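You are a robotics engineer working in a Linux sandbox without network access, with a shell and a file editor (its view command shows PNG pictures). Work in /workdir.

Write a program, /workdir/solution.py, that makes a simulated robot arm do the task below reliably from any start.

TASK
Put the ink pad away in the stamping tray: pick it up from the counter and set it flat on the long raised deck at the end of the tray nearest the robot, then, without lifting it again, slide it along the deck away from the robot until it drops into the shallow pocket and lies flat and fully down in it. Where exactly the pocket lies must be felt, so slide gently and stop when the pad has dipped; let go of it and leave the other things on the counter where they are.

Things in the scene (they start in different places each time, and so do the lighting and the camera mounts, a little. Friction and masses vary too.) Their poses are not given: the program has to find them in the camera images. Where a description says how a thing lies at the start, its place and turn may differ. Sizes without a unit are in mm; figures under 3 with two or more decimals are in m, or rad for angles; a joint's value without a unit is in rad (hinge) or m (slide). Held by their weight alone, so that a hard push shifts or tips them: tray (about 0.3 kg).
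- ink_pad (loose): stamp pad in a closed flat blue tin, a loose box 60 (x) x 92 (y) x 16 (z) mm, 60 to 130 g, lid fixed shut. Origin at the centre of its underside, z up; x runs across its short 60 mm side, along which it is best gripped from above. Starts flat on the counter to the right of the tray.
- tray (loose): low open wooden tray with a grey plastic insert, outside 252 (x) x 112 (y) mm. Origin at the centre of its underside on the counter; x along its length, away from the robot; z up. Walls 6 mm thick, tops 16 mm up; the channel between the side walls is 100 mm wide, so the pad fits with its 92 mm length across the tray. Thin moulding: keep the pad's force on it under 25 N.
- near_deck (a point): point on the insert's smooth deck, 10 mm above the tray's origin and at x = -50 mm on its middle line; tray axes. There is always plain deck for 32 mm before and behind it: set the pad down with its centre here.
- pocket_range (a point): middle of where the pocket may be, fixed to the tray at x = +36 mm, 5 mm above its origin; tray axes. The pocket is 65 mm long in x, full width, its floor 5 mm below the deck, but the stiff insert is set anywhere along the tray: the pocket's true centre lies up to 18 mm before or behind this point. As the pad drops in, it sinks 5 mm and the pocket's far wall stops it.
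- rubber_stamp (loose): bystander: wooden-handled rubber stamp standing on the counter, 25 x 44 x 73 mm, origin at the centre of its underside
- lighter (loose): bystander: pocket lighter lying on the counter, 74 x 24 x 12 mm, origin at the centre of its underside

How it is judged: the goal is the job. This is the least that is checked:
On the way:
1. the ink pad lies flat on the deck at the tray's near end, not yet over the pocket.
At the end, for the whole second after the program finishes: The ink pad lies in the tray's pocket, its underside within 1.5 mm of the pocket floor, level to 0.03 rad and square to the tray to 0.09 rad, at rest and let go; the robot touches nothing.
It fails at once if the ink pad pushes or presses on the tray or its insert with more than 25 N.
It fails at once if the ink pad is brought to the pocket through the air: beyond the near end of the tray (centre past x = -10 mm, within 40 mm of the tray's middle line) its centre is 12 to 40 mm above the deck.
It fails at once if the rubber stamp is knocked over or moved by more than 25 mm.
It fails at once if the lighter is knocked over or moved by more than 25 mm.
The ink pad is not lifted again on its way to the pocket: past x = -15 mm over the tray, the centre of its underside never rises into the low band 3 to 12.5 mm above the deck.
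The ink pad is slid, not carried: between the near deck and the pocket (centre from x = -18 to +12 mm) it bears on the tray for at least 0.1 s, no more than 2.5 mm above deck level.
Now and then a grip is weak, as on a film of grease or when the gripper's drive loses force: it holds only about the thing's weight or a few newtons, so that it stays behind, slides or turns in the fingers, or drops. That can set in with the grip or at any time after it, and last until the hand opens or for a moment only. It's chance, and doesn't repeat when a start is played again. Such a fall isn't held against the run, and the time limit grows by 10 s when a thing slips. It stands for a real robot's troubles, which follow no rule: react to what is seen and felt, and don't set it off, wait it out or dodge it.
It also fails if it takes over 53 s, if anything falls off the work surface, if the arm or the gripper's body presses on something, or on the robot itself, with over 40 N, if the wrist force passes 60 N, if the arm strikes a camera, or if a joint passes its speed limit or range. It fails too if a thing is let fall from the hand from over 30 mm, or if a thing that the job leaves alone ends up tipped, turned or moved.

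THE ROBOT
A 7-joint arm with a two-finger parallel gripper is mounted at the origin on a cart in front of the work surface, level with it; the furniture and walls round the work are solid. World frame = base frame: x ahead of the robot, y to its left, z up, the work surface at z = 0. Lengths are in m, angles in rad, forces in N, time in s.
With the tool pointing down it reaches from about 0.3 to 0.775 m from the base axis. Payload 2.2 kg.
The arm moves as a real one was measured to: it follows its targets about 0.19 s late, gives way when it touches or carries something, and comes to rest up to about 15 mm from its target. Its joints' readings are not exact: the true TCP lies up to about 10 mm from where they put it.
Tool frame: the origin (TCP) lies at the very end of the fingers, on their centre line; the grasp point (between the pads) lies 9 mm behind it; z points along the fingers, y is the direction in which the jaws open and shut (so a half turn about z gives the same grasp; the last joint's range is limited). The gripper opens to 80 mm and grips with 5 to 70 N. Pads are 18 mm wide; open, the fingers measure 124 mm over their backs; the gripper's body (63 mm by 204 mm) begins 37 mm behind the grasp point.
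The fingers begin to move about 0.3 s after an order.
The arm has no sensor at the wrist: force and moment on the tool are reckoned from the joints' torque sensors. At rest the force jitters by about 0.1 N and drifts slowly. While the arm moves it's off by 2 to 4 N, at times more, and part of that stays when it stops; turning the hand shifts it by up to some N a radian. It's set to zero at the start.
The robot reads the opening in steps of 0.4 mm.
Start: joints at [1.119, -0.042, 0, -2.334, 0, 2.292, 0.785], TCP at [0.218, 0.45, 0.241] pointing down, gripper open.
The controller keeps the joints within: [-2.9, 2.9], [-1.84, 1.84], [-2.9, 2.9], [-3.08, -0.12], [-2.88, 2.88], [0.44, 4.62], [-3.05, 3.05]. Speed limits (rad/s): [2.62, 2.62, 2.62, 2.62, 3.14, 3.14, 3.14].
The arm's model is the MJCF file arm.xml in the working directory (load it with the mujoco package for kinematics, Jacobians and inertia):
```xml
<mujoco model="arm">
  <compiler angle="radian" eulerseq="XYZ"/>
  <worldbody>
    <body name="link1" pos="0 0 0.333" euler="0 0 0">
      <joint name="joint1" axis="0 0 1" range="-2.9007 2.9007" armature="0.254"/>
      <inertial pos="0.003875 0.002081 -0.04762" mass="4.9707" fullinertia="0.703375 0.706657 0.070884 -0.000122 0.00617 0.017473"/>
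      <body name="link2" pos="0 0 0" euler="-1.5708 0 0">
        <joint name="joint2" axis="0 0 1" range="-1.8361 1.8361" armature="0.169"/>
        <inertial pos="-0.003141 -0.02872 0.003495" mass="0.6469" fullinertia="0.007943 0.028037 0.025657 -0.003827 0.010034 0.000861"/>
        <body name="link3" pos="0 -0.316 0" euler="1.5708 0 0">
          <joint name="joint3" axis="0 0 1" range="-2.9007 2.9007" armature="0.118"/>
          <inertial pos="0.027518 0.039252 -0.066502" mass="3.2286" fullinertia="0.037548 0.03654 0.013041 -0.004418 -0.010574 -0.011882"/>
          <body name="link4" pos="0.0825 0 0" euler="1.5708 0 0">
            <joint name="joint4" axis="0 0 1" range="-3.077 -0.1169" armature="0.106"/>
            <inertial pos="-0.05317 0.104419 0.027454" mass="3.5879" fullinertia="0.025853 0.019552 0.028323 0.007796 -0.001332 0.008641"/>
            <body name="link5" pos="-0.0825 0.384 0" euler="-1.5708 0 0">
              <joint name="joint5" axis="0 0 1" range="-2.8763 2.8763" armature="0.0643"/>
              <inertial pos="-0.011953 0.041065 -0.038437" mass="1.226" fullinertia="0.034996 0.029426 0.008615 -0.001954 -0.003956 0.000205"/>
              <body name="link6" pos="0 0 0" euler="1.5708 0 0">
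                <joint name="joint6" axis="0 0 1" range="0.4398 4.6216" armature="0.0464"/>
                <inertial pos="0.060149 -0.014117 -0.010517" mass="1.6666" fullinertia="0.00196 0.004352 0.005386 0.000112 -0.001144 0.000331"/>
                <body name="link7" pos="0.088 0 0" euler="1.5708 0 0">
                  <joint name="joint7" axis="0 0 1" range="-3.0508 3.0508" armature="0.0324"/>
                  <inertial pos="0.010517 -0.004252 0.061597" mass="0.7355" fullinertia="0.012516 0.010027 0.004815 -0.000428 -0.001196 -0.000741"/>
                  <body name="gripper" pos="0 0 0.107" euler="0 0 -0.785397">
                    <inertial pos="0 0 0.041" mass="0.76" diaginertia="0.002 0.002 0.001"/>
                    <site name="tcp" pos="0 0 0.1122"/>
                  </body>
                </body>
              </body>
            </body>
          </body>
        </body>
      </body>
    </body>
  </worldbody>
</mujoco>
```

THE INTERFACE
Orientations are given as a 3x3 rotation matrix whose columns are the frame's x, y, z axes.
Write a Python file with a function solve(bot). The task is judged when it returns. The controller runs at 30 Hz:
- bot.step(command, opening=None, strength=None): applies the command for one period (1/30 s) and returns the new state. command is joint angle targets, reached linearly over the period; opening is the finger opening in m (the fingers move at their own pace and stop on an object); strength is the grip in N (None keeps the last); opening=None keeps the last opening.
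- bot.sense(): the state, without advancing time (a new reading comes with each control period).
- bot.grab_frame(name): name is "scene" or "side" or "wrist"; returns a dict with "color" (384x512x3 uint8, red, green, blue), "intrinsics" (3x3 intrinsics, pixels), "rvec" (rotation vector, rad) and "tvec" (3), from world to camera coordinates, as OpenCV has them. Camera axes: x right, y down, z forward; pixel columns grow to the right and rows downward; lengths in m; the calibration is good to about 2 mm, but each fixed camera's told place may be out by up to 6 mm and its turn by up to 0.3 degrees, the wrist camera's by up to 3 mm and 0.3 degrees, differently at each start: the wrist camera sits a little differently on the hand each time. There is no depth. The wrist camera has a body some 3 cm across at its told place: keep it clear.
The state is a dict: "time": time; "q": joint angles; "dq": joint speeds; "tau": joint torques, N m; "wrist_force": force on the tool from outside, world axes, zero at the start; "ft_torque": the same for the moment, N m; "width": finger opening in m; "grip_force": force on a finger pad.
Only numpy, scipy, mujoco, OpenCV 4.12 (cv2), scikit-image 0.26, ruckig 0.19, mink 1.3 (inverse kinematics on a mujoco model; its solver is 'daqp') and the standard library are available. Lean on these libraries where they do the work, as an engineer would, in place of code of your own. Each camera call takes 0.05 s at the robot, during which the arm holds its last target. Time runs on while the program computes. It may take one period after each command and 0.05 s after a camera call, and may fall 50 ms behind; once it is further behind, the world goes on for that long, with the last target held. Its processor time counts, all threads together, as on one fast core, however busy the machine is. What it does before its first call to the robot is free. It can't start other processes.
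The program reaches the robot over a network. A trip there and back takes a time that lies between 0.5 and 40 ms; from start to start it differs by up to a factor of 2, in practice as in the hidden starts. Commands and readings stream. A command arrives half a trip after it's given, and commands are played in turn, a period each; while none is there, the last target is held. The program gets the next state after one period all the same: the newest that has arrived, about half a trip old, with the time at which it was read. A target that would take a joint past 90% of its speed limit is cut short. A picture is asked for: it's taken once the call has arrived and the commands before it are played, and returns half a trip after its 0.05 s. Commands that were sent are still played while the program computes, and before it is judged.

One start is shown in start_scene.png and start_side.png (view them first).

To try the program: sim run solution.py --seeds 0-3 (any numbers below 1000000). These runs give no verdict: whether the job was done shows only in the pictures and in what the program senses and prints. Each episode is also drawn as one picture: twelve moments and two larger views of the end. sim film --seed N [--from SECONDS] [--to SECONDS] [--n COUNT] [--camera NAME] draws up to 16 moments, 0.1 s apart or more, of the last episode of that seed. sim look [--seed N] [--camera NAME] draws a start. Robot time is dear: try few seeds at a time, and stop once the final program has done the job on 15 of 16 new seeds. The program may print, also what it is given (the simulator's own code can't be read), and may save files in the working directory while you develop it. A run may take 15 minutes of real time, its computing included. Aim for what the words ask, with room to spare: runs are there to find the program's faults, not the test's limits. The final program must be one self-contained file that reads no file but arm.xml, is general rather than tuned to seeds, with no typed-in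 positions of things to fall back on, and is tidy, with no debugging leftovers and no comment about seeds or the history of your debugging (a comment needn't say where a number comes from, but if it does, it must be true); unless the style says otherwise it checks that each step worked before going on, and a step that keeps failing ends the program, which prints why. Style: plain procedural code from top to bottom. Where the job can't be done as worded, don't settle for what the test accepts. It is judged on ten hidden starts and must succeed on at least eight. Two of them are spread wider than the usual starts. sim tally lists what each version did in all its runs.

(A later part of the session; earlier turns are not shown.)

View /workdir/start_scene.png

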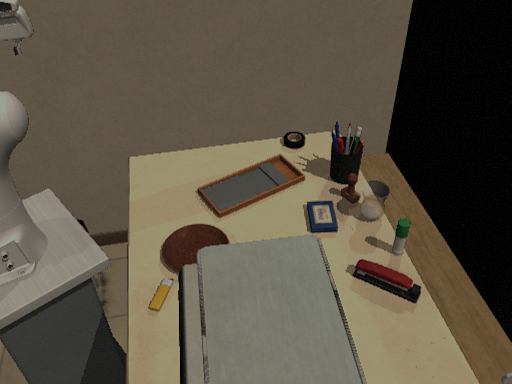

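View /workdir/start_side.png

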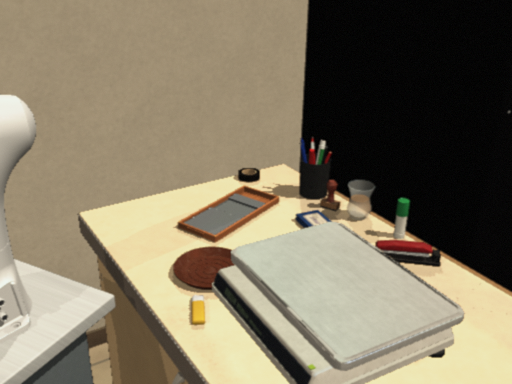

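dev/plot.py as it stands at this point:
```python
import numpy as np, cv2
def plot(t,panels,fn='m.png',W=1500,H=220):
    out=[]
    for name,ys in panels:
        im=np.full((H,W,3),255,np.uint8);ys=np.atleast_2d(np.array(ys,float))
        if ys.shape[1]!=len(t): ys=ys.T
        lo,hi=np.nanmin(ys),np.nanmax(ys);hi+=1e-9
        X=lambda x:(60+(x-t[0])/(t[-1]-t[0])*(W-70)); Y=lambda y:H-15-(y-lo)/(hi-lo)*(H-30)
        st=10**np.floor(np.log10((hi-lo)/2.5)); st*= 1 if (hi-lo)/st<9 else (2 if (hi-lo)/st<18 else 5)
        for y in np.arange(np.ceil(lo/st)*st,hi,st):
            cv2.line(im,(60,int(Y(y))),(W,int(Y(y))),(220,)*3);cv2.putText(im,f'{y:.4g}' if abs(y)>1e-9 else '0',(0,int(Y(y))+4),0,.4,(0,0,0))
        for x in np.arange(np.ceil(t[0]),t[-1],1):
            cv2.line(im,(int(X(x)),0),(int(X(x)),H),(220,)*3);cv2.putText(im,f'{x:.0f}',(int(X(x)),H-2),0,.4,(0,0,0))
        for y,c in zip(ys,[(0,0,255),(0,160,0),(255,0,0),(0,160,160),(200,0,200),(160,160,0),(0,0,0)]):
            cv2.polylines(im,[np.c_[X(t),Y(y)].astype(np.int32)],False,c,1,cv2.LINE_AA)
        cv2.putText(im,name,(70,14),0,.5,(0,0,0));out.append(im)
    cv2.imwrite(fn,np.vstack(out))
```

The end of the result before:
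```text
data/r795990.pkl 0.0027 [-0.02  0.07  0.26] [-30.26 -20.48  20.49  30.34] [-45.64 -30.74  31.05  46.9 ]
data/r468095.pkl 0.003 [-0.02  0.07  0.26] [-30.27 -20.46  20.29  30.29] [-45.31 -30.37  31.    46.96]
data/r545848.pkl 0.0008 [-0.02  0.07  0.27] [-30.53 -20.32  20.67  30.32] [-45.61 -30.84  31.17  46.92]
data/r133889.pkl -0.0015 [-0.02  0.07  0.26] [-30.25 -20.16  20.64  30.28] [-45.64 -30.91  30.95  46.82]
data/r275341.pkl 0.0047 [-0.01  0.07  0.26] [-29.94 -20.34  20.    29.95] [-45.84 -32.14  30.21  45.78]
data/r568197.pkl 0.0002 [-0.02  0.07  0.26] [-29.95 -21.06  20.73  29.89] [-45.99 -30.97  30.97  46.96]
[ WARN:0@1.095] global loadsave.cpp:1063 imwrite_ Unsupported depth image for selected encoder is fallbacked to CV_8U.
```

```bash
cd /workdir; cat > solution.py <<'E'
"""Put the ink pad away: pick it up, set it on the tray's deck and slide it into the pocket.

The job runs in rounds. A round starts from where the pad is seen to lie and ends with the hand
open and a fresh look, so a pad that slipped or fell is simply taken up again from where it is.

Lengths are in m, angles in rad, forces in N. Poses are 4x4 matrices in the frame of the joint
readings. The pad's y axis is always taken to point to the wrist camera's side of the hand.
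"""
from types import SimpleNamespace

import cv2
import mink
import mujoco
import numpy as np
import ruckig
from scipy.optimize import least_squares
from scipy.spatial.transform import Rotation

# The things: half length in x, half length in y, height.
PAD = np.array([0.030, 0.046, 0.016])
TRAY = np.array([0.126, 0.056, 0.016])
LABEL = np.array([0.0203, 0.0307])  # the white label on the lid, measured in pictures
PAD_INSET = 0.0007                  # the tin's base is this much inside its lid
CHANNEL = 0.050                     # half width between the tray's side walls
DECK_Z, POCKET_Z = 0.010, 0.005
SET_DOWN_X = -0.050
POCKET_X = (0.0155, 0.0565)         # tray x between which the pad's centre may drop in

# The job.
ROUNDS = 6
OPEN, GRIP_FORCE = 0.078, 40.0
TIP_HEIGHT = 0.0075                 # fingertips above the pad's underside: more than the dip
CARRY_Z = 0.030                     # the pad's underside while it is carried
HOVER_Z, LOOK_Z, TRAVEL_Z = 0.030, 0.080, 0.160  # fingertips above the pad's underside
PRESS = 5.0                         # on the deck while sliding
HAND_MARGIN = 0.010
CELL = 0.004                        # of the obstacle maps
HAND_ON_PAD = np.array([[0, 1, 0, 0], [1, 0, 0, 0], [0, 0, -1, 0], [0, 0, 0, 1.0]])

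# The arm. Springs, dampers, friction and delay are rounded fits to a logged motion.
DT = 1 / 30
MODEL = mujoco.MjModel.from_xml_path("arm.xml")
DATA = mujoco.MjData(MODEL)
JOINT_SPRING = np.diag([40.0, 30, 50, 25, 35, 25, 10])
JOINT_DAMPER = np.diag([4.0, 6, 5, 5, 3, 2, 1])
FLANGE_SPRING = np.diag([400.0] * 3 + [15.0] * 3)
FLANGE_DAMPER = np.diag([37.0] * 3 + [2.0] * 3)
FRICTION = np.array([0.85, 1.15, 0.75, 0.75, 0.8, 0.76, 0.33])
DELAY = 4                           # control periods
DOWN = np.diag([1.0, -1.0, -1.0])


# ---------------------------------------------------------------- poses

def pose(xyz, yaw=0.0):
    T = np.eye(4)
    T[:3, :3] = cv2.Rodrigues(np.array([0.0, 0.0, yaw]))[0]
    T[:3, 3] = xyz
    return T


def apply(T, points):
    return points @ T[:3, :3].T + T[:3, 3]


def relative(frame, T):
    return np.linalg.inv(frame) @ T


def yaw_of(T):
    return np.arctan2(T[1, 0], T[0, 0])


def tilt_of(T):
    return np.arccos(min(1.0, abs(T[2, 2])))


def levelled(T):
    """T without its tilt, if that is too small to tell from measuring error."""
    return pose(T[:3, 3], yaw_of(T)) if tilt_of(T) < 0.05 else T


def facing(pad, direction):
    """The pad looks the same after a half turn: the pose whose y axis is nearer to direction."""
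    return pad if pad[:3, 1] @ direction >= 0 else pad @ pose([0, 0, 0], np.pi)


def raised(T, height):
    return pose([0, 0, height]) @ T


def corners(size):
    return np.array([[x, y, z] for z in (0, size[2])
                     for x in (-size[0], size[0]) for y in (-size[1], size[1])])


# ---------------------------------------------------------------- moving the arm

def kinematics(q):
    """The TCP's pose, the TCP's Jacobian and the flange's Jacobian."""
    DATA.qpos[:] = q
    mujoco.mj_kinematics(MODEL, DATA)
    mujoco.mj_comPos(MODEL, DATA)
    site = DATA.site("tcp")
    T = pose(site.xpos)
    T[:3, :3] = site.xmat.reshape(3, 3)
    at_tcp, at_flange = np.zeros((2, 6, 7))
    mujoco.mj_jacSite(MODEL, DATA, at_tcp[:3], at_tcp[3:], site.id)
    mujoco.mj_jacBody(MODEL, DATA, at_flange[:3], at_flange[3:], MODEL.body("gripper").id)
    return T, at_tcp, at_flange


def to_ref(T):
    """A tool pose as (x, y, z, yaw, pitch, roll), the yaw centred on the last joint's range."""
    yaw, pitch, roll = Rotation.from_matrix(T[:3, :3] @ DOWN).as_euler("ZYX")
    middle = np.arctan2(T[1, 3], T[0, 3]) + np.pi / 4
    return np.r_[T[:3, 3], middle + (yaw - middle + np.pi) % (2 * np.pi) - np.pi, pitch, roll]


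def to_pose(ref):
    T = pose(ref[:3])
    T[:3, :3] = Rotation.from_euler("ZYX", ref[3:]).as_matrix() @ DOWN
    return T


def wrist_angle(T):
    """About where the last joint stands when the tool has the pose T."""
    return np.arctan2(T[1, 3], T[0, 3]) + np.pi / 4 - to_ref(T)[3]


def connect(bot):
    """Everything that the motion functions keep from one control period to the next."""
    state = bot.sense()
    tcp = kinematics(state["q"])[0]
    elbow_up = mink.PostureTask(MODEL, [0, 0, 0.1, 0, 0, 0, 0])
    elbow_up.set_target(np.zeros(7))
    return SimpleNamespace(
        bot=bot, state=state, tcp=tcp, ref=to_ref(tcp), opening=OPEN,
        ik=mink.Configuration(MODEL, state["q"]), limits=[mink.ConfigurationLimit(MODEL)],
        tasks=[mink.FrameTask("tcp", "site", 1.0, 1.0), elbow_up],
        plan=[np.array(state["q"])] * (DELAY + 1), bias=np.zeros(7),
        press=0.0, force=np.zeros(3), camera_shift=None)


def tick(arm, ref):
    """One control period towards ref. While arm.press is set, that force replaces ref's height.

    The arm is a soft spring with dry friction in its joints, so the target is set off from the
    planned angles by what the spring needs to overcome friction, damping and load."""
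    arm.ref = ref
    arm.tasks[0].set_target(mink.SE3.from_matrix(to_pose(ref)))
    for _ in range(2):
        rate = mink.solve_ik(arm.ik, arm.tasks, DT, "daqp", 1e-6, limits=arm.limits)
        arm.ik.integrate_inplace(rate, DT)
    q = arm.ik.q
    speed = (q - arm.plan[-1]) / DT
    arm.plan = arm.plan[1:] + [q]
    error = arm.plan[0] - arm.state["q"]

    _, at_tcp, at_flange = kinematics(arm.state["q"])
    spring = JOINT_SPRING + at_flange.T @ FLANGE_SPRING @ at_flange
    damper = JOINT_DAMPER + at_flange.T @ FLANGE_DAMPER @ at_flange
    if arm.press:
        vertical = np.linalg.pinv(at_tcp)[:, 2] * (at_tcp[2] @ error)
        q, error = q - vertical, error - vertical
    arm.bias += 2 * DT * spring @ np.clip(error, -0.01, 0.01)
    torque = (0.8 * FRICTION * np.clip(speed / 0.01 + error / 0.0015, -1, 1)
              + damper @ speed + arm.bias - at_tcp[2] * arm.press)
    target = q + np.linalg.solve(spring, torque) + 0.6 * np.clip(error, -0.03, 0.03)

    arm.state = arm.bot.step(target, opening=arm.opening, strength=GRIP_FORCE)
    arm.tcp = kinematics(arm.state["q"])[0]
    arm.force += 0.4 * (arm.state["wrist_force"] - arm.force)


def hold(arm, seconds):
    for _ in range(round(seconds / DT)):
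        tick(arm, arm.ref)


def settle(arm, within=0.001):
    """Wait, for a second at most, until the tool rests at its target."""
    for i in range(30):
        tick(arm, arm.ref)
        there = np.linalg.norm(arm.tcp[:3, 3] - arm.ref[:3]) < within
        if i >= DELAY and there and np.abs(arm.state["dq"]).max() < 0.015:
            return


def stay_here(arm):
    """Make the place where the tool is its target."""
    arm.press = 0.0
    ref = np.r_[arm.tcp[:3, 3], arm.ref[3:]]
    arm.tasks[0].set_target(mink.SE3.from_matrix(to_pose(ref)))
    rate = mink.solve_ik(arm.ik, arm.tasks, DT, "daqp", 1e-6, limits=arm.limits)
    arm.ik.integrate_inplace(rate, DT)
    arm.ref, arm.plan = ref, [arm.ik.q] * (DELAY + 1)


def path(arm, T, speed, acceleration=0.7):
    """A smooth straight path to the tool pose T, one ref a period."""
    order = ruckig.InputParameter(6)
    order.current_position, order.target_position = list(arm.ref), list(to_ref(T))
    order.synchronization = ruckig.Synchronization.Phase
    order.max_velocity = [speed] * 3 + [1.5, 0.8, 0.8]
    order.max_acceleration = [acceleration] * 3 + [4.0, 2.0, 2.0]
    order.max_jerk = [4 * a for a in order.max_acceleration]
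    motion = ruckig.Trajectory(6)
    ruckig.Ruckig(6).calculate(order, motion)
    return [np.array(motion.at_time(min(t, motion.duration))[0])
            for t in np.arange(DT, motion.duration + DT, DT)]


def move(arm, T, speed=0.45, acceleration=0.7, stop_if=None):
    """Move the tool to T. False if stop_if() came true on the way."""
    for ref in path(arm, T, speed, acceleration):
        tick(arm, ref)
        if stop_if and stop_if():
            stay_here(arm)
            return False
    return True


def lower(arm, T, speed):
    """Move down to T. False if the hand met something on the way."""
    free = arm.force[2]
    return move(arm, T, speed, 0.4, stop_if=lambda: arm.force[2] - free > 7.0)


def touch_down(arm, T):
    """Move slowly down towards T until something is felt: the force in free air, else None."""
    heights, forces = [], []
    for ref in path(arm, T, 0.016):
        tick(arm, ref)
        heights.append(arm.tcp[2, 3])
        forces.append(arm.force[2])
        free = np.median(forces[:12])
        stalled = len(heights) > 14 and heights[-4] - heights[-1] < 0.0005
        if forces[-1] - free > (2.5 if stalled else 7.0):
            stay_here(arm)
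            return free
    return None


def set_fingers(arm, opening):
    """Open or close the hand and wait until the fingers have stopped."""
    arm.opening = opening
    widths = []
    for _ in range(60):
        tick(arm, arm.ref)
        widths.append(arm.state["width"])
        if len(widths) > 15 and abs(widths[-1] - widths[-4]) < 0.0005:
            return


# ---------------------------------------------------------------- seeing

def look(arm, camera="wrist"):
    """Take a picture. Its hues are log ratios of colours, which shadows hardly change."""
    frame = arm.bot.grab_frame(camera)
    arm.state = arm.bot.sense()
    arm.tcp = kinematics(arm.state["q"])[0]
    T = pose(np.ravel(frame["tvec"]))
    T[:3, :3] = cv2.Rodrigues(np.asarray(frame["rvec"], float))[0]
    if camera == "wrist" and arm.camera_shift:
        T = T @ pose(arm.tcp[:3, 2] * arm.camera_shift)
    rgb = frame["color"].astype(np.float32)
    red, green, blue = cv2.split(np.log(rgb + 6))
    return SimpleNamespace(K=np.asarray(frame["intrinsics"]), T=T, eye=np.linalg.inv(T)[:3, 3],
                           rgb=rgb, hue={"wood": (red + green) / 2 - blue, "blue": blue - red})


def project(view, points):
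    pixels = apply(view.T, points) @ view.K.T
    return pixels[..., :2] / pixels[..., 2:]


def sample(image, pixels):
    """The image's values at a 2-D array of pixels; NaN outside it."""
    return cv2.remap(image, pixels.astype(np.float32), None, cv2.INTER_LINEAR,
                     borderValue=(np.nan,) * 4)


def grid(centre, reach, height):
    """A level square of points, CELL apart."""
    steps = np.arange(-round(reach / CELL), round(reach / CELL) + 1) * CELL
    x, y = np.meshgrid(centre[0] + steps, centre[1] + steps)
    return np.dstack([x, y, np.full_like(x, height)])


def search(view, hue, outer, inner, points):
    """The rough pose of a rectangular frame of a hue on a grid of points, or None."""
    top = sample(view.hue[hue], project(view, points))
    top[np.isnan(top)] = np.nanmedian(top)
    offsets = grid((0, 0), np.hypot(*outer[:2]) + 0.012, 0)
    middle = len(offsets) // 2
    best, found = 0.3, None
    for yaw in np.arange(-np.pi / 2, np.pi / 2, np.pi / 45):
        local = np.abs(apply(pose([0, 0, 0], -yaw), offsets))[..., :2]
        frame = ((local < outer[:2]).all(2) & (local > inner).any(2)).astype(np.float32)
        match = cv2.matchTemplate(top, cv2.GaussianBlur(frame, (3, 3), 0), cv2.TM_CCOEFF_NORMED)
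        _, score, _, (column, row) = cv2.minMaxLoc(match)
        if score > best:
            best, found = score, pose([*points[row + middle, column + middle, :2], 0], yaw)
    return found


def edge(axis, at, z, span, count, hue_outside=False):
    """Points on a level edge across an axis, and the direction in which the hue falls there."""
    points, normals = np.zeros((2, count, 3))
    points[:, axis], points[:, 1 - axis], points[:, 2] = at, np.linspace(*span, count), z
    normals[:, axis] = np.sign(-at if hue_outside else at)
    return points, normals


def outline(size, eye, counts, inset=0.0):
    """A box's outline seen from eye: the lower edge of a side that shows, else the upper one."""
    edges = []
    for axis in (0, 1):
        span = np.array([-1, 1]) * (size[1 - axis] - 0.003)
        for side in (-1, 1):
            shows = side * eye[axis] > size[axis] + 10 * inset
            at, z = (size[axis] - inset, 0) if shows else (size[axis], size[2])
            edges.append(edge(axis, side * at, z, span, counts[axis]))
    return edges


def pad_edges(eye):
    label = [edge(axis, side * LABEL[axis], PAD[2],
                  np.array([-1, 1]) * (LABEL[1 - axis] - 0.002), 20, True)
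             for axis in (0, 1) for side in (-1, 1)]
    return outline(PAD, eye, (30, 12), PAD_INSET) + label


def tray_edges(eye):
    walls = [edge(1, side * CHANNEL, TRAY[2], (-0.08, 0.08), 40, True)
             if side * eye[1] > CHANNEL else
             edge(1, side * CHANNEL, DECK_Z, (-0.08, -0.018), 16, True) for side in (-1, 1)]
    return outline(TRAY, eye, (24, 50)) + walls


def match_edges(view, hue, T, edges, reach):
    """Look across each expected edge, within reach, for the place where the hue falls."""
    points, normals = map(np.vstack, zip(*edges(apply(np.linalg.inv(T), view.eye))))
    pixels = project(view, apply(T, points))
    outward = project(view, apply(T, points + 0.001 * normals)) - pixels
    along = project(view, apply(T, points + 0.001 * np.cross(normals, [0, 0, 1]))) - pixels
    per_mm = np.linalg.norm(along, axis=1)
    across = along[:, ::-1] * [1, -1]
    across *= (np.sign((across * outward).sum(1)) / per_mm)[:, None]

    span = max(3, int(reach * 1000 * np.median(per_mm)))
    offsets = np.arange(-span, span + 1)
    line = pixels[:, None] + np.arange(-span - 3, span + 4)[:, None] * across[:, None]
    hues, colours = sample(view.hue[hue], line), sample(view.rgb, line)
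    fall = np.nan_to_num(hues[:, 1:-5] - hues[:, 5:-1])
    best = np.argmax(np.minimum(fall, 0.4) * (1 - 0.4 * np.abs(offsets) / span) + 0.1 * fall, 1)

    # The colour's own gradient puts the edge to a fraction of a pixel.
    rows = np.arange(len(points))
    slope = ((colours[:, 2:] - colours[:, :-2]) ** 2).sum(2) * (hues[:, :-2] > hues[:, 2:])
    weights = np.nan_to_num(slope)[rows[:, None], best[:, None] + np.arange(5)] + 1e-6
    offset = offsets[best] + weights @ np.arange(-2, 3) / weights.sum(1)
    in_picture = ~np.isnan(hues[:, span + 3])
    good = in_picture & (fall[rows, best] > 0.12)
    return points[good], (pixels + offset[:, None] * across)[good], across[good], in_picture.sum()


def fit(view, hue, start, edges, leeway, reaches):
    """Refine a pose on its edges, or None if too few agree.

    leeway is how freely it may shift along and turn about its own three axes."""
    def moved(x):
        step = pose(x[:3] * leeway[:3])
        step[:3, :3] = cv2.Rodrigues(x[3:] * leeway[3:])[0]
        return start @ step

    def misses(x):
        return ((project(view, apply(moved(x), points)) - pixels) * across).sum(1)

    x = np.zeros(6)
    for reach in reaches:
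        points, pixels, across, in_picture = match_edges(view, hue, moved(x), edges, reach)
        if len(points) < 30:
            return None
        x = least_squares(lambda x: np.r_[misses(x), x], x, loss="cauchy",
                          f_scale=400 * reach, max_nfev=12, ftol=1e-3).x
    return moved(x) if (np.abs(misses(x)) < 1.5).sum() > 0.5 * in_picture else None


def search_tray(view, centre, reach):
    return search(view, "wood", (0.128, 0.059), (0.105, 0.047), grid(centre, reach, DECK_Z))


def fit_tray(view, tray, height_too=False):
    leeway = [0.01, 0.01, 0.01 if height_too else 1e-6, 1e-6, 1e-6, 0.05]
    return fit(view, "wood", tray, tray_edges, leeway, (0.008, 0.003, 0.0015))


def fit_pad(view, pad, lean=0.05):
    leeway = [0.01, 0.01, 0.01, lean, lean, 0.1]
    return fit(view, "blue", pad, pad_edges, leeway, (0.008, 0.004, 0.002, 0.0015))


def find_pad(view, centre, reach, lean=0.05):
    rough = search(view, "blue", PAD, LABEL, grid(centre, reach, PAD[2] + 0.003))
    return None if rough is None else fit_pad(view, rough, lean)


# ---------------------------------------------------------------- keeping clear of other things

def clutter(view, tray, pad):
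    """1 where the picture shows anything but bare counter, the tray or the pad, else 0."""
    red, green, blue = cv2.split(np.log(cv2.blur(view.rgb, (3, 3)) + 6))
    tone = np.dstack([blue - green, red - green, (red + green + blue) / 3])
    rings = [apply(T, points) for T, size in ((tray, TRAY), (pad, PAD))
             for points, _ in outline([size[0] + 0.02, size[1] + 0.02, 0], np.zeros(3), (20, 20))]
    tone -= np.nanmedian(sample(tone, project(view, np.array(rings))), (0, 1))
    mask = ((np.abs(tone[..., 0]) > 0.075) | (tone[..., 1] > 0.3)
            | (tone[..., 2] < -1.0)).astype(np.uint8)
    for T, size in ((tray, TRAY), (pad, PAD)):
        shape = project(view, apply(T, corners(size + [0.005, 0.005, 0])))
        cv2.fillConvexPoly(mask, cv2.convexHull(shape.astype(np.int32)), 0)
    mask = cv2.morphologyEx(mask, cv2.MORPH_OPEN, np.ones((3, 3)))
    mask = cv2.morphologyEx(mask, cv2.MORPH_CLOSE, np.ones((7, 7)))
    return cv2.dilate(mask, np.ones((5, 5))).astype(np.float32)


def obstacle_maps(sightings, tray, pad):
    """Distances round the pad to anything on the counter, and to things that reach the hand's body.

    A point is free if some picture shows the bare counter through it."""
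    levels = []
    for height in (0.005, 0.03, 0.055):
        points = grid(pad[:2, 3], 0.26, height)
        free = np.any([sample(mask, project(view, points)) < 0.5 for view, mask in sightings], 0)
        levels.append(free)
    on_tray = (np.abs(apply(np.linalg.inv(tray), points))[..., :2] < TRAY[:2]).all(2)
    low, tall = [cv2.distanceTransform(free.astype(np.uint8), cv2.DIST_L2, 5) * CELL
                 for free in (levels[0] & ~on_tray, np.any(levels, 0))]
    return SimpleNamespace(origin=points[0, 0, :2], low=low, tall=tall)


def room(maps, distances, T, x_range, y_range):
    """How far a rectangle, given in the frame T, is from the nearest obstacle of a map."""
    x, y = np.meshgrid(np.linspace(*x_range, 21), np.linspace(*y_range, 11))
    points = apply(T, np.dstack([x, y, 0 * x]))
    return np.nan_to_num(sample(distances, (points[..., :2] - maps.origin) / CELL)).min()


def hand_room(maps, at):
    """Room for the gripper's body and the camera, with the hand down over the pad frame at."""
    if abs(wrist_angle(at @ HAND_ON_PAD)) > 2.7:
        return -1.0
    return min(room(maps, maps.tall, at, (-0.102, 0.102), (-0.032, 0.032)),
               room(maps, maps.tall, at, (-0.035, 0.0), (0.032, 0.090)))


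def choose_grip(maps, pad, tray, margin):
    """The plainest grip with room to spare, as (pad pose, offset along the pad), or None."""
    pad = facing(pad, tray[:3, 1])
    on_counter = tilt_of(pad) < 0.08
    for offset in (0.0, 0.008, -0.008, 0.016, -0.016):
        for turned in (pad, pad @ pose([0, 0, 0], np.pi)):
            at = turned @ pose([0, offset, 0])
            fingers = room(maps, maps.low, at, (-0.052, 0.052), (-0.01, 0.01))
            if hand_room(maps, at) >= margin and (fingers >= CELL or not on_counter):
                return turned, offset
    return None


def choose_drag(maps, pad, tray):
    """The shortest drag after which the pad can be gripped: (hand frame, shift), or None."""
    hands = [pose(pad[:3, 3], yaw_of(tray) + turn) for turn in np.arange(-6, 6) * np.pi / 6]
    for length in (0.03, 0.045, 0.06, 0.08):
        for angle in np.arange(16) * np.pi / 8:
            way = [pose([part * length * np.cos(angle), part * length * np.sin(angle), 0])
                   for part in (0.0, 0.33, 0.67, 1.0)]
            if min(room(maps, maps.low, shift @ pad, (-PAD[0], PAD[0]), (-PAD[1], PAD[1]))
                   for shift in way[1:]) < CELL:
                continue
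            grip = choose_grip(maps, way[-1] @ pad, tray, 2 * HAND_MARGIN)
            if grip is None or grip[1]:
                continue
            for hand in sorted(hands, key=lambda T: -T[:3, 1] @ grip[0][:3, 1]):
                if min(hand_room(maps, shift @ hand) for shift in way) >= HAND_MARGIN:
                    return hand, way[-1]
    return None


# ---------------------------------------------------------------- the steps of the job

def say(arm, text):
    print(f"{arm.state['time']:5.1f} s  {text}")


def survey(arm, tray, sightings):
    """Find the tray and the pad from high up, then look round the pad from nearer."""
    for side in (-0.075, -0.25, 0.1):
        move(arm, tray @ pose([0.05, side, 0.38]) @ HAND_ON_PAD)
        settle(arm, 0.01)
        high = look(arm)
        rough = search_tray(high, tray[:2, 3], 0.22)
        seen = None if rough is None else fit_tray(high, rough, height_too=True)
        tray = tray if seen is None else seen
        pad = find_pad(high, tray[:2, 3], 0.48, lean=0.002)
        if pad is not None:
            break
    else:
        raise RuntimeError("the ink pad is nowhere to be seen")
    move(arm, pose(pad[:3, 3], yaw_of(tray)) @ pose([0.02, 0.01, 0.24]) @ HAND_ON_PAD)
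    settle(arm, 0.01)
    near = look(arm)
    sightings.append((high, clutter(high, tray, pad)))
    seen = fit_pad(near, pad, lean=0.01)
    pad = pad if seen is None else seen
    sightings.append((near, clutter(near, tray, pad)))
    return tray, pad


def reach_over(arm, T):
    """Bring the hand down to the tool pose T, turning and travelling only above everything."""
    goal = to_ref(T)
    if np.linalg.norm(goal[:2] - arm.ref[:2]) > 0.03 or abs(goal[3] - arm.ref[3]) > 0.2:
        if arm.ref[2] < TRAVEL_Z - 0.01:
            move(arm, raised(to_pose(arm.ref), TRAVEL_Z - arm.ref[2]))
        move(arm, raised(T, TRAVEL_Z - goal[2]))
    return lower(arm, T, 0.15)


def drag_clear(arm, hand, shift):
    """Draw the pad away from its neighbours with the fingertips on its lid."""
    arm.opening = 0.02
    on_lid = raised(hand @ HAND_ON_PAD, PAD[2])
    if not reach_over(arm, raised(on_lid, 0.014)):
        return say(arm, "the hand met something on its way down")
    settle(arm, 0.003)
    if touch_down(arm, raised(on_lid, -0.014)) is None:
        return say(arm, "the lid was not felt")
    arm.press = 8.0
    hold(arm, 0.2)
    move(arm, shift @ to_pose(arm.ref), 0.05, 0.2)
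    hold(arm, 0.3)
    stay_here(arm)
    move(arm, raised(to_pose(arm.ref), 0.02))


def see_held(arm, held):
    """The pad's pose in the tool frame and the picture; the pose is None if it is not held."""
    view = look(arm)
    pad = fit_pad(view, arm.tcp @ held) if between_fingers(arm) else None
    return None if pad is None else relative(arm.tcp, pad), view


def between_fingers(arm):
    return abs(arm.state["width"] - 2 * PAD[0]) < 0.004


def tip_height(held):
    """How far the fingertips are above the held pad's underside."""
    return np.linalg.inv(held)[2, 3]


def grip_pad(arm, pad, offset):
    """Grip the pad where it lies. Its pose in the tool frame, or None."""
    def tool(height):
        return levelled(pad) @ pose([0, offset, height]) @ HAND_ON_PAD

    if not reach_over(arm, tool(HOVER_Z)):
        return say(arm, "the hand met something on its way down")
    settle(arm, 0.003)
    pad = fit_pad(look(arm), pad)
    if pad is None:
        return say(arm, "the pad is not under the hand")
    if arm.camera_shift is None:
        # Touching the counter beside the pad shows how far the camera's heights are out.
        touched = touch_down(arm, tool(-0.012)) is not None
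        pad = fit_pad(look(arm), pad)
        if not touched or pad is None or abs(relative(pad, arm.tcp)[2, 3]) > 0.006:
            return say(arm, "the counter was not felt beside the pad")
        arm.camera_shift = relative(pad, arm.tcp)[2, 3]
        pad = raised(pad, arm.camera_shift)
        move(arm, tool(TIP_HEIGHT), 0.05)
    elif not lower(arm, tool(TIP_HEIGHT), 0.04):
        return say(arm, "the fingers met something beside the pad")
    settle(arm, 0.0006)
    set_fingers(arm, 0.04)
    held, _ = see_held(arm, relative(arm.tcp, pad))
    return say(arm, "the fingers did not close on the pad") if held is None else held


def carrying(held, pad):
    """The tool pose that gives the held pad the pose pad."""
    return pad @ np.linalg.inv(levelled(HAND_ON_PAD @ held)) @ HAND_ON_PAD


def carry_to_deck(arm, held, tray):
    """Carry the pad low, beside the tray and then across its near end, and set it on the deck.

    Returns the pad's pose in the tool frame (None if it was lost) and the tray's pose."""
    def lost():
        return not between_fingers(arm)

    pad = arm.tcp @ held
    start = relative(tray, pad)[:3, 3]
    lifted = raised(to_pose(arm.ref), CARRY_Z - start[2])
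    stops = [[lifted]]
    if abs(start[1]) > TRAY[1] + 0.02 or start[0] > -0.025:
        y = np.sign(start[1]) * (TRAY[1] + PAD[1] + 0.01)
        beside = tray @ pose([SET_DOWN_X, y, CARRY_Z])
        stops[-1] += [pose([*(beside - pad)[:2, 3], 0]) @ lifted, carrying(held, beside)]
    stops.append([carrying(held, tray @ pose([SET_DOWN_X, 0, CARRY_Z]))])
    for way in stops:
        if not all(move(arm, T, 0.25, 0.5, lost) for T in way):
            return say(arm, "the pad slipped out of the fingers"), tray
        settle(arm, 0.003)
        held, view = see_held(arm, held)
        if held is None:
            return say(arm, "the pad is no longer in the fingers"), tray

    # Pad and wall are measured in one picture, so the camera's own errors cancel.
    seen = fit_tray(view, tray)
    if seen is None:
        return say(arm, "the tray is not under the pad"), tray
    tray = seen
    move(arm, carrying(held, tray @ pose([SET_DOWN_X, 0, TRAY[2] + 0.008])), 0.05)
    settle(arm, 0.001)
    arm.free_force = touch_down(arm, carrying(held, tray @ pose([SET_DOWN_X, 0, DECK_Z - 0.014])))
    if arm.free_force is None:
        return say(arm, "the deck was not felt"), tray
    return held, tray


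def slide_to_pocket(arm, held, tray):
    """Slide the held pad along the deck, bearing on it lightly, until it dips."""
    free = arm.free_force
    arm.press = PRESS
    hold(arm, 0.4)
    held, view = see_held(arm, held)
    if held is None or not 0.0058 < tip_height(held) < 0.012:
        return say(arm, "the pad has slid in the fingers")
    seen = fit_tray(view, tray)
    tray = tray if seen is None else seen
    start = relative(tray, arm.tcp @ held)
    say(arm, f"DBG on deck {start[:3, 3] * 1000} tilt {tilt_of(start):.3f} yaw {yaw_of(start):.3f} tip {tip_height(held):.4f}")
    if tilt_of(start) > 0.05 or start[2, 3] > DECK_Z + 0.004:
        return say(arm, "the pad does not lie flat on the deck")

    def along_deck(x):
        T = carrying(held, tray @ pose([x, 0, DECK_Z]))
        return raised(T, arm.ref[2] - T[2, 3])

    heights = []
    drag = tray[:3, 0] @ arm.force
    stretches = [(POCKET_X[0] - 0.008, 0.025), (POCKET_X[1] + 0.004, 0.010)]
    for x, speed in [stretch for stretch in stretches if stretch[0] > start[0, 3]]:
        for ref in path(arm, along_deck(x), speed, 0.1):
            arm.press += 1.5 * DT * (PRESS - (arm.force[2] - free))
            arm.press = np.clip(arm.press, PRESS - 3, PRESS + 4)
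            tick(arm, ref)
            heights.append(arm.tcp[2, 3])
            dipped = max(heights[-45:]) - heights[-1] > 0.0028
            if dipped or drag - tray[:3, 0] @ arm.force > 10.0:
                stay_here(arm)
                arm.press = PRESS
                hold(arm, 0.6)
                return say(arm, "felt a dip" if dipped else "the pad is stopped without a dip")
    return say(arm, "felt no dip")


def let_go(arm, tray):
    """Open the hand, rise and see where the tray and the pad are. The pad is None if unseen."""
    stay_here(arm)
    if between_fingers(arm) and arm.tcp[2, 3] > tray[2, 3] + DECK_Z + TIP_HEIGHT + 0.006:
        touch_down(arm, raised(to_pose(arm.ref), tray[2, 3] - arm.ref[2]))
    set_fingers(arm, OPEN)
    over_tray = (np.abs(relative(tray, arm.tcp)[:2, 3]) < [TRAY[0], 0.025]).all()
    move(arm, raised(to_pose(arm.ref), (LOOK_Z if over_tray else TRAVEL_Z) - arm.ref[2]))
    settle(arm, 0.005)
    view = look(arm)
    seen = fit_tray(view, tray, height_too=True) if over_tray else None
    return tray if seen is None else seen, find_pad(view, arm.tcp[:2, 3], 0.2), view


def in_channel(pad, tray):
    """Whether the pad lies between the tray's walls with its length across the tray."""
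    lies = relative(tray, facing(pad, tray[:3, 1]))
    return (abs(lies[0, 3]) < 0.09 and abs(lies[1, 3]) < 0.006 and abs(yaw_of(lies)) < 0.2
            and abs(lies[2, 1]) < 0.045 and lies[2, 3] < DECK_Z + 0.004)


def in_pocket(pad, tray):
    lies = relative(tray, facing(pad, tray[:3, 1]))
    return (in_channel(pad, tray) and lies[0, 3] > POCKET_X[0] - 0.003
            and lies[2, 3] < POCKET_Z + 0.002 and tilt_of(lies) < 0.05)


def put_pad_away(arm):
    tray = search_tray(look(arm, "scene"), (0.4, 0.0), 0.6)
    if tray is None:
        raise RuntimeError("the tray is nowhere to be seen")
    sightings = []
    tray, pad = survey(arm, tray, sightings)

    for _ in range(ROUNDS):
        if in_channel(pad, tray):
            say(arm, "taking hold of the pad in the tray")
            held = grip_pad(arm, facing(pad, tray[:3, 1]), 0.0)
            arm.free_force = arm.force[2]
        else:
            maps = obstacle_maps(sightings, tray, pad)
            grip = choose_grip(maps, pad, tray, HAND_MARGIN)
            drag = None if grip else choose_drag(maps, pad, tray)
            held = None
            if grip:
                say(arm, f"picking up the pad DBG {grip[1]}")
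                held = grip_pad(arm, *grip)
            elif drag:
                say(arm, "no room for the hand: drawing the pad clear of its neighbours")
                drag_clear(arm, *drag)
            else:
                raise RuntimeError("there is no room to take hold of the pad")
            if held is not None:
                say(arm, f"DBG held {np.linalg.inv(held)[:3, 3] * 1000} tilt {tilt_of(held):.3f} shift {arm.camera_shift:.4f} {arm.state['width']} {arm.state['grip_force']}")
                held, tray = carry_to_deck(arm, held, tray)
        if held is not None:
            slide_to_pocket(arm, held, tray)

        tray, pad, view = let_go(arm, tray)
        if pad is None:
            tray, pad = survey(arm, tray, sightings)
        else:
            sightings.append((view, clutter(view, tray, pad)))
        lies = relative(tray, pad)
        say(arm, f"DBG lies {lies[:3, 3] * 1000} tilt {tilt_of(lies):.3f} yaw {yaw_of(lies):.3f}")
        if in_pocket(pad, tray):
            return say(arm, "done: the pad lies in the pocket")
    raise RuntimeError(f"the pad is still not in the pocket after {ROUNDS} tries")


def solve(bot):
    arm = connect(bot)
    try:
        put_pad_away(arm)
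    except RuntimeError as reason:
        say(arm, f"gave up: {reason}")
E
cat > dev/run.sh <<'E'
#!/bin/bash
cd /workdir; cat solution.py dev/rec.py > dev/logged.py; sim run dev/logged.py --seeds $1 | tee data/last.txt
python - <<'P'
import re,os
t=open('data/last.txt').read()
for s,f in re.findall(r'seed (\d+): .*?LOG (\S+)',t,re.S):os.replace(f,f'data/s{s}.pkl')
P
E
chmod +x dev/run.sh; dev/run.sh 0
```

```text
seed 0: ran (31.42 s, 0.25 s of it while the program computed)
  peaks (forces smoothed over 0.04 s; joint_speed as a share of its limit): {'wrist_N': 9.97, 'joint_speed': 0.52}
  printed:
      4.5 s  picking up the pad DBG 0.008
     12.6 s  DBG held [-0.98078874  7.85086514  7.15421583] tilt 0.015 shift -0.0002 0.06006 39.998237639665604
     20.3 s  DBG on deck [-50.15176151  -0.23149559  11.47632004] tilt 0.009 yaw 0.004 tip 0.0072
     27.7 s  felt a dip
     30.1 s  DBG lies [46.83443719  2.38713947  5.5340692 ] tilt 0.016 yaw 0.002
     30.1 s  done: the pad lies in the pocket
    LOG data/r715740.pkl
seed 0 drawn, picture: /workdir/pics/film_9_0.png
1 run
```

View /workdir/pics/film_9_0.png

```bash
cd /workdir; cat > dev/show.py <<'E'
import sys,pickle;sys.path.insert(0,'dev');sys.path.insert(0,'.')
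from solution import *;from plot import plot
log,pics=pickle.load(open(f'data/s{sys.argv[1]}.pkl','rb'));t0,t1=float(sys.argv[2]),float(sys.argv[3])
log=[l for l in log if t0<l[1]['time']<t1]
t=np.array([l[1]['time'] for l in log]);T=[kinematics(l[1]['q'])[0] for l in log];P=[kinematics(l[2][1])[0] for l in log]
p=np.array([x[:3,3] for x in T]);e=p-np.array([x[:3,3] for x in P]);re=np.array([cv2.Rodrigues(a[:3,:3]@b[:3,:3].T)[0].ravel() for a,b in zip(T,P)])
plot(t,[('z',np.clip(p[:,2]*1e3,-10,float(sys.argv[4]) if len(sys.argv)>4 else 50)),('err',np.clip(e*1e3,-8,8)),('rot',np.clip(re,-.03,.03)),('F,press',np.c_[[l[1]['wrist_force'] for l in log],[l[2][3] for l in log]]),('width,grip',np.c_[[l[1]['width']*1e3 for l in log],[l[1]['grip_force'] for l in log]]),('xy',(p-p[-1])[:,:2]*1e3)])
ims=[]
for n,f,s in pics:
    im=f['color'][...,::-1].copy();cv2.putText(im,f"{s['time']:.1f}",(5,20),0,.7,(255,255,255),2);ims.append(im)
ims=ims[1:];ims+=[ims[0]*0]*(-len(ims)%4)
cv2.imwrite('w.png',cv2.resize(np.vstack([np.hstack(ims[i:i+4]) for i in range(0,len(ims),4)]),None,fx=.75,fy=.75,interpolation=cv2.INTER_AREA))
E
python dev/show.py 0 6 32
```

View /workdir/m.png

View /workdir/w.png

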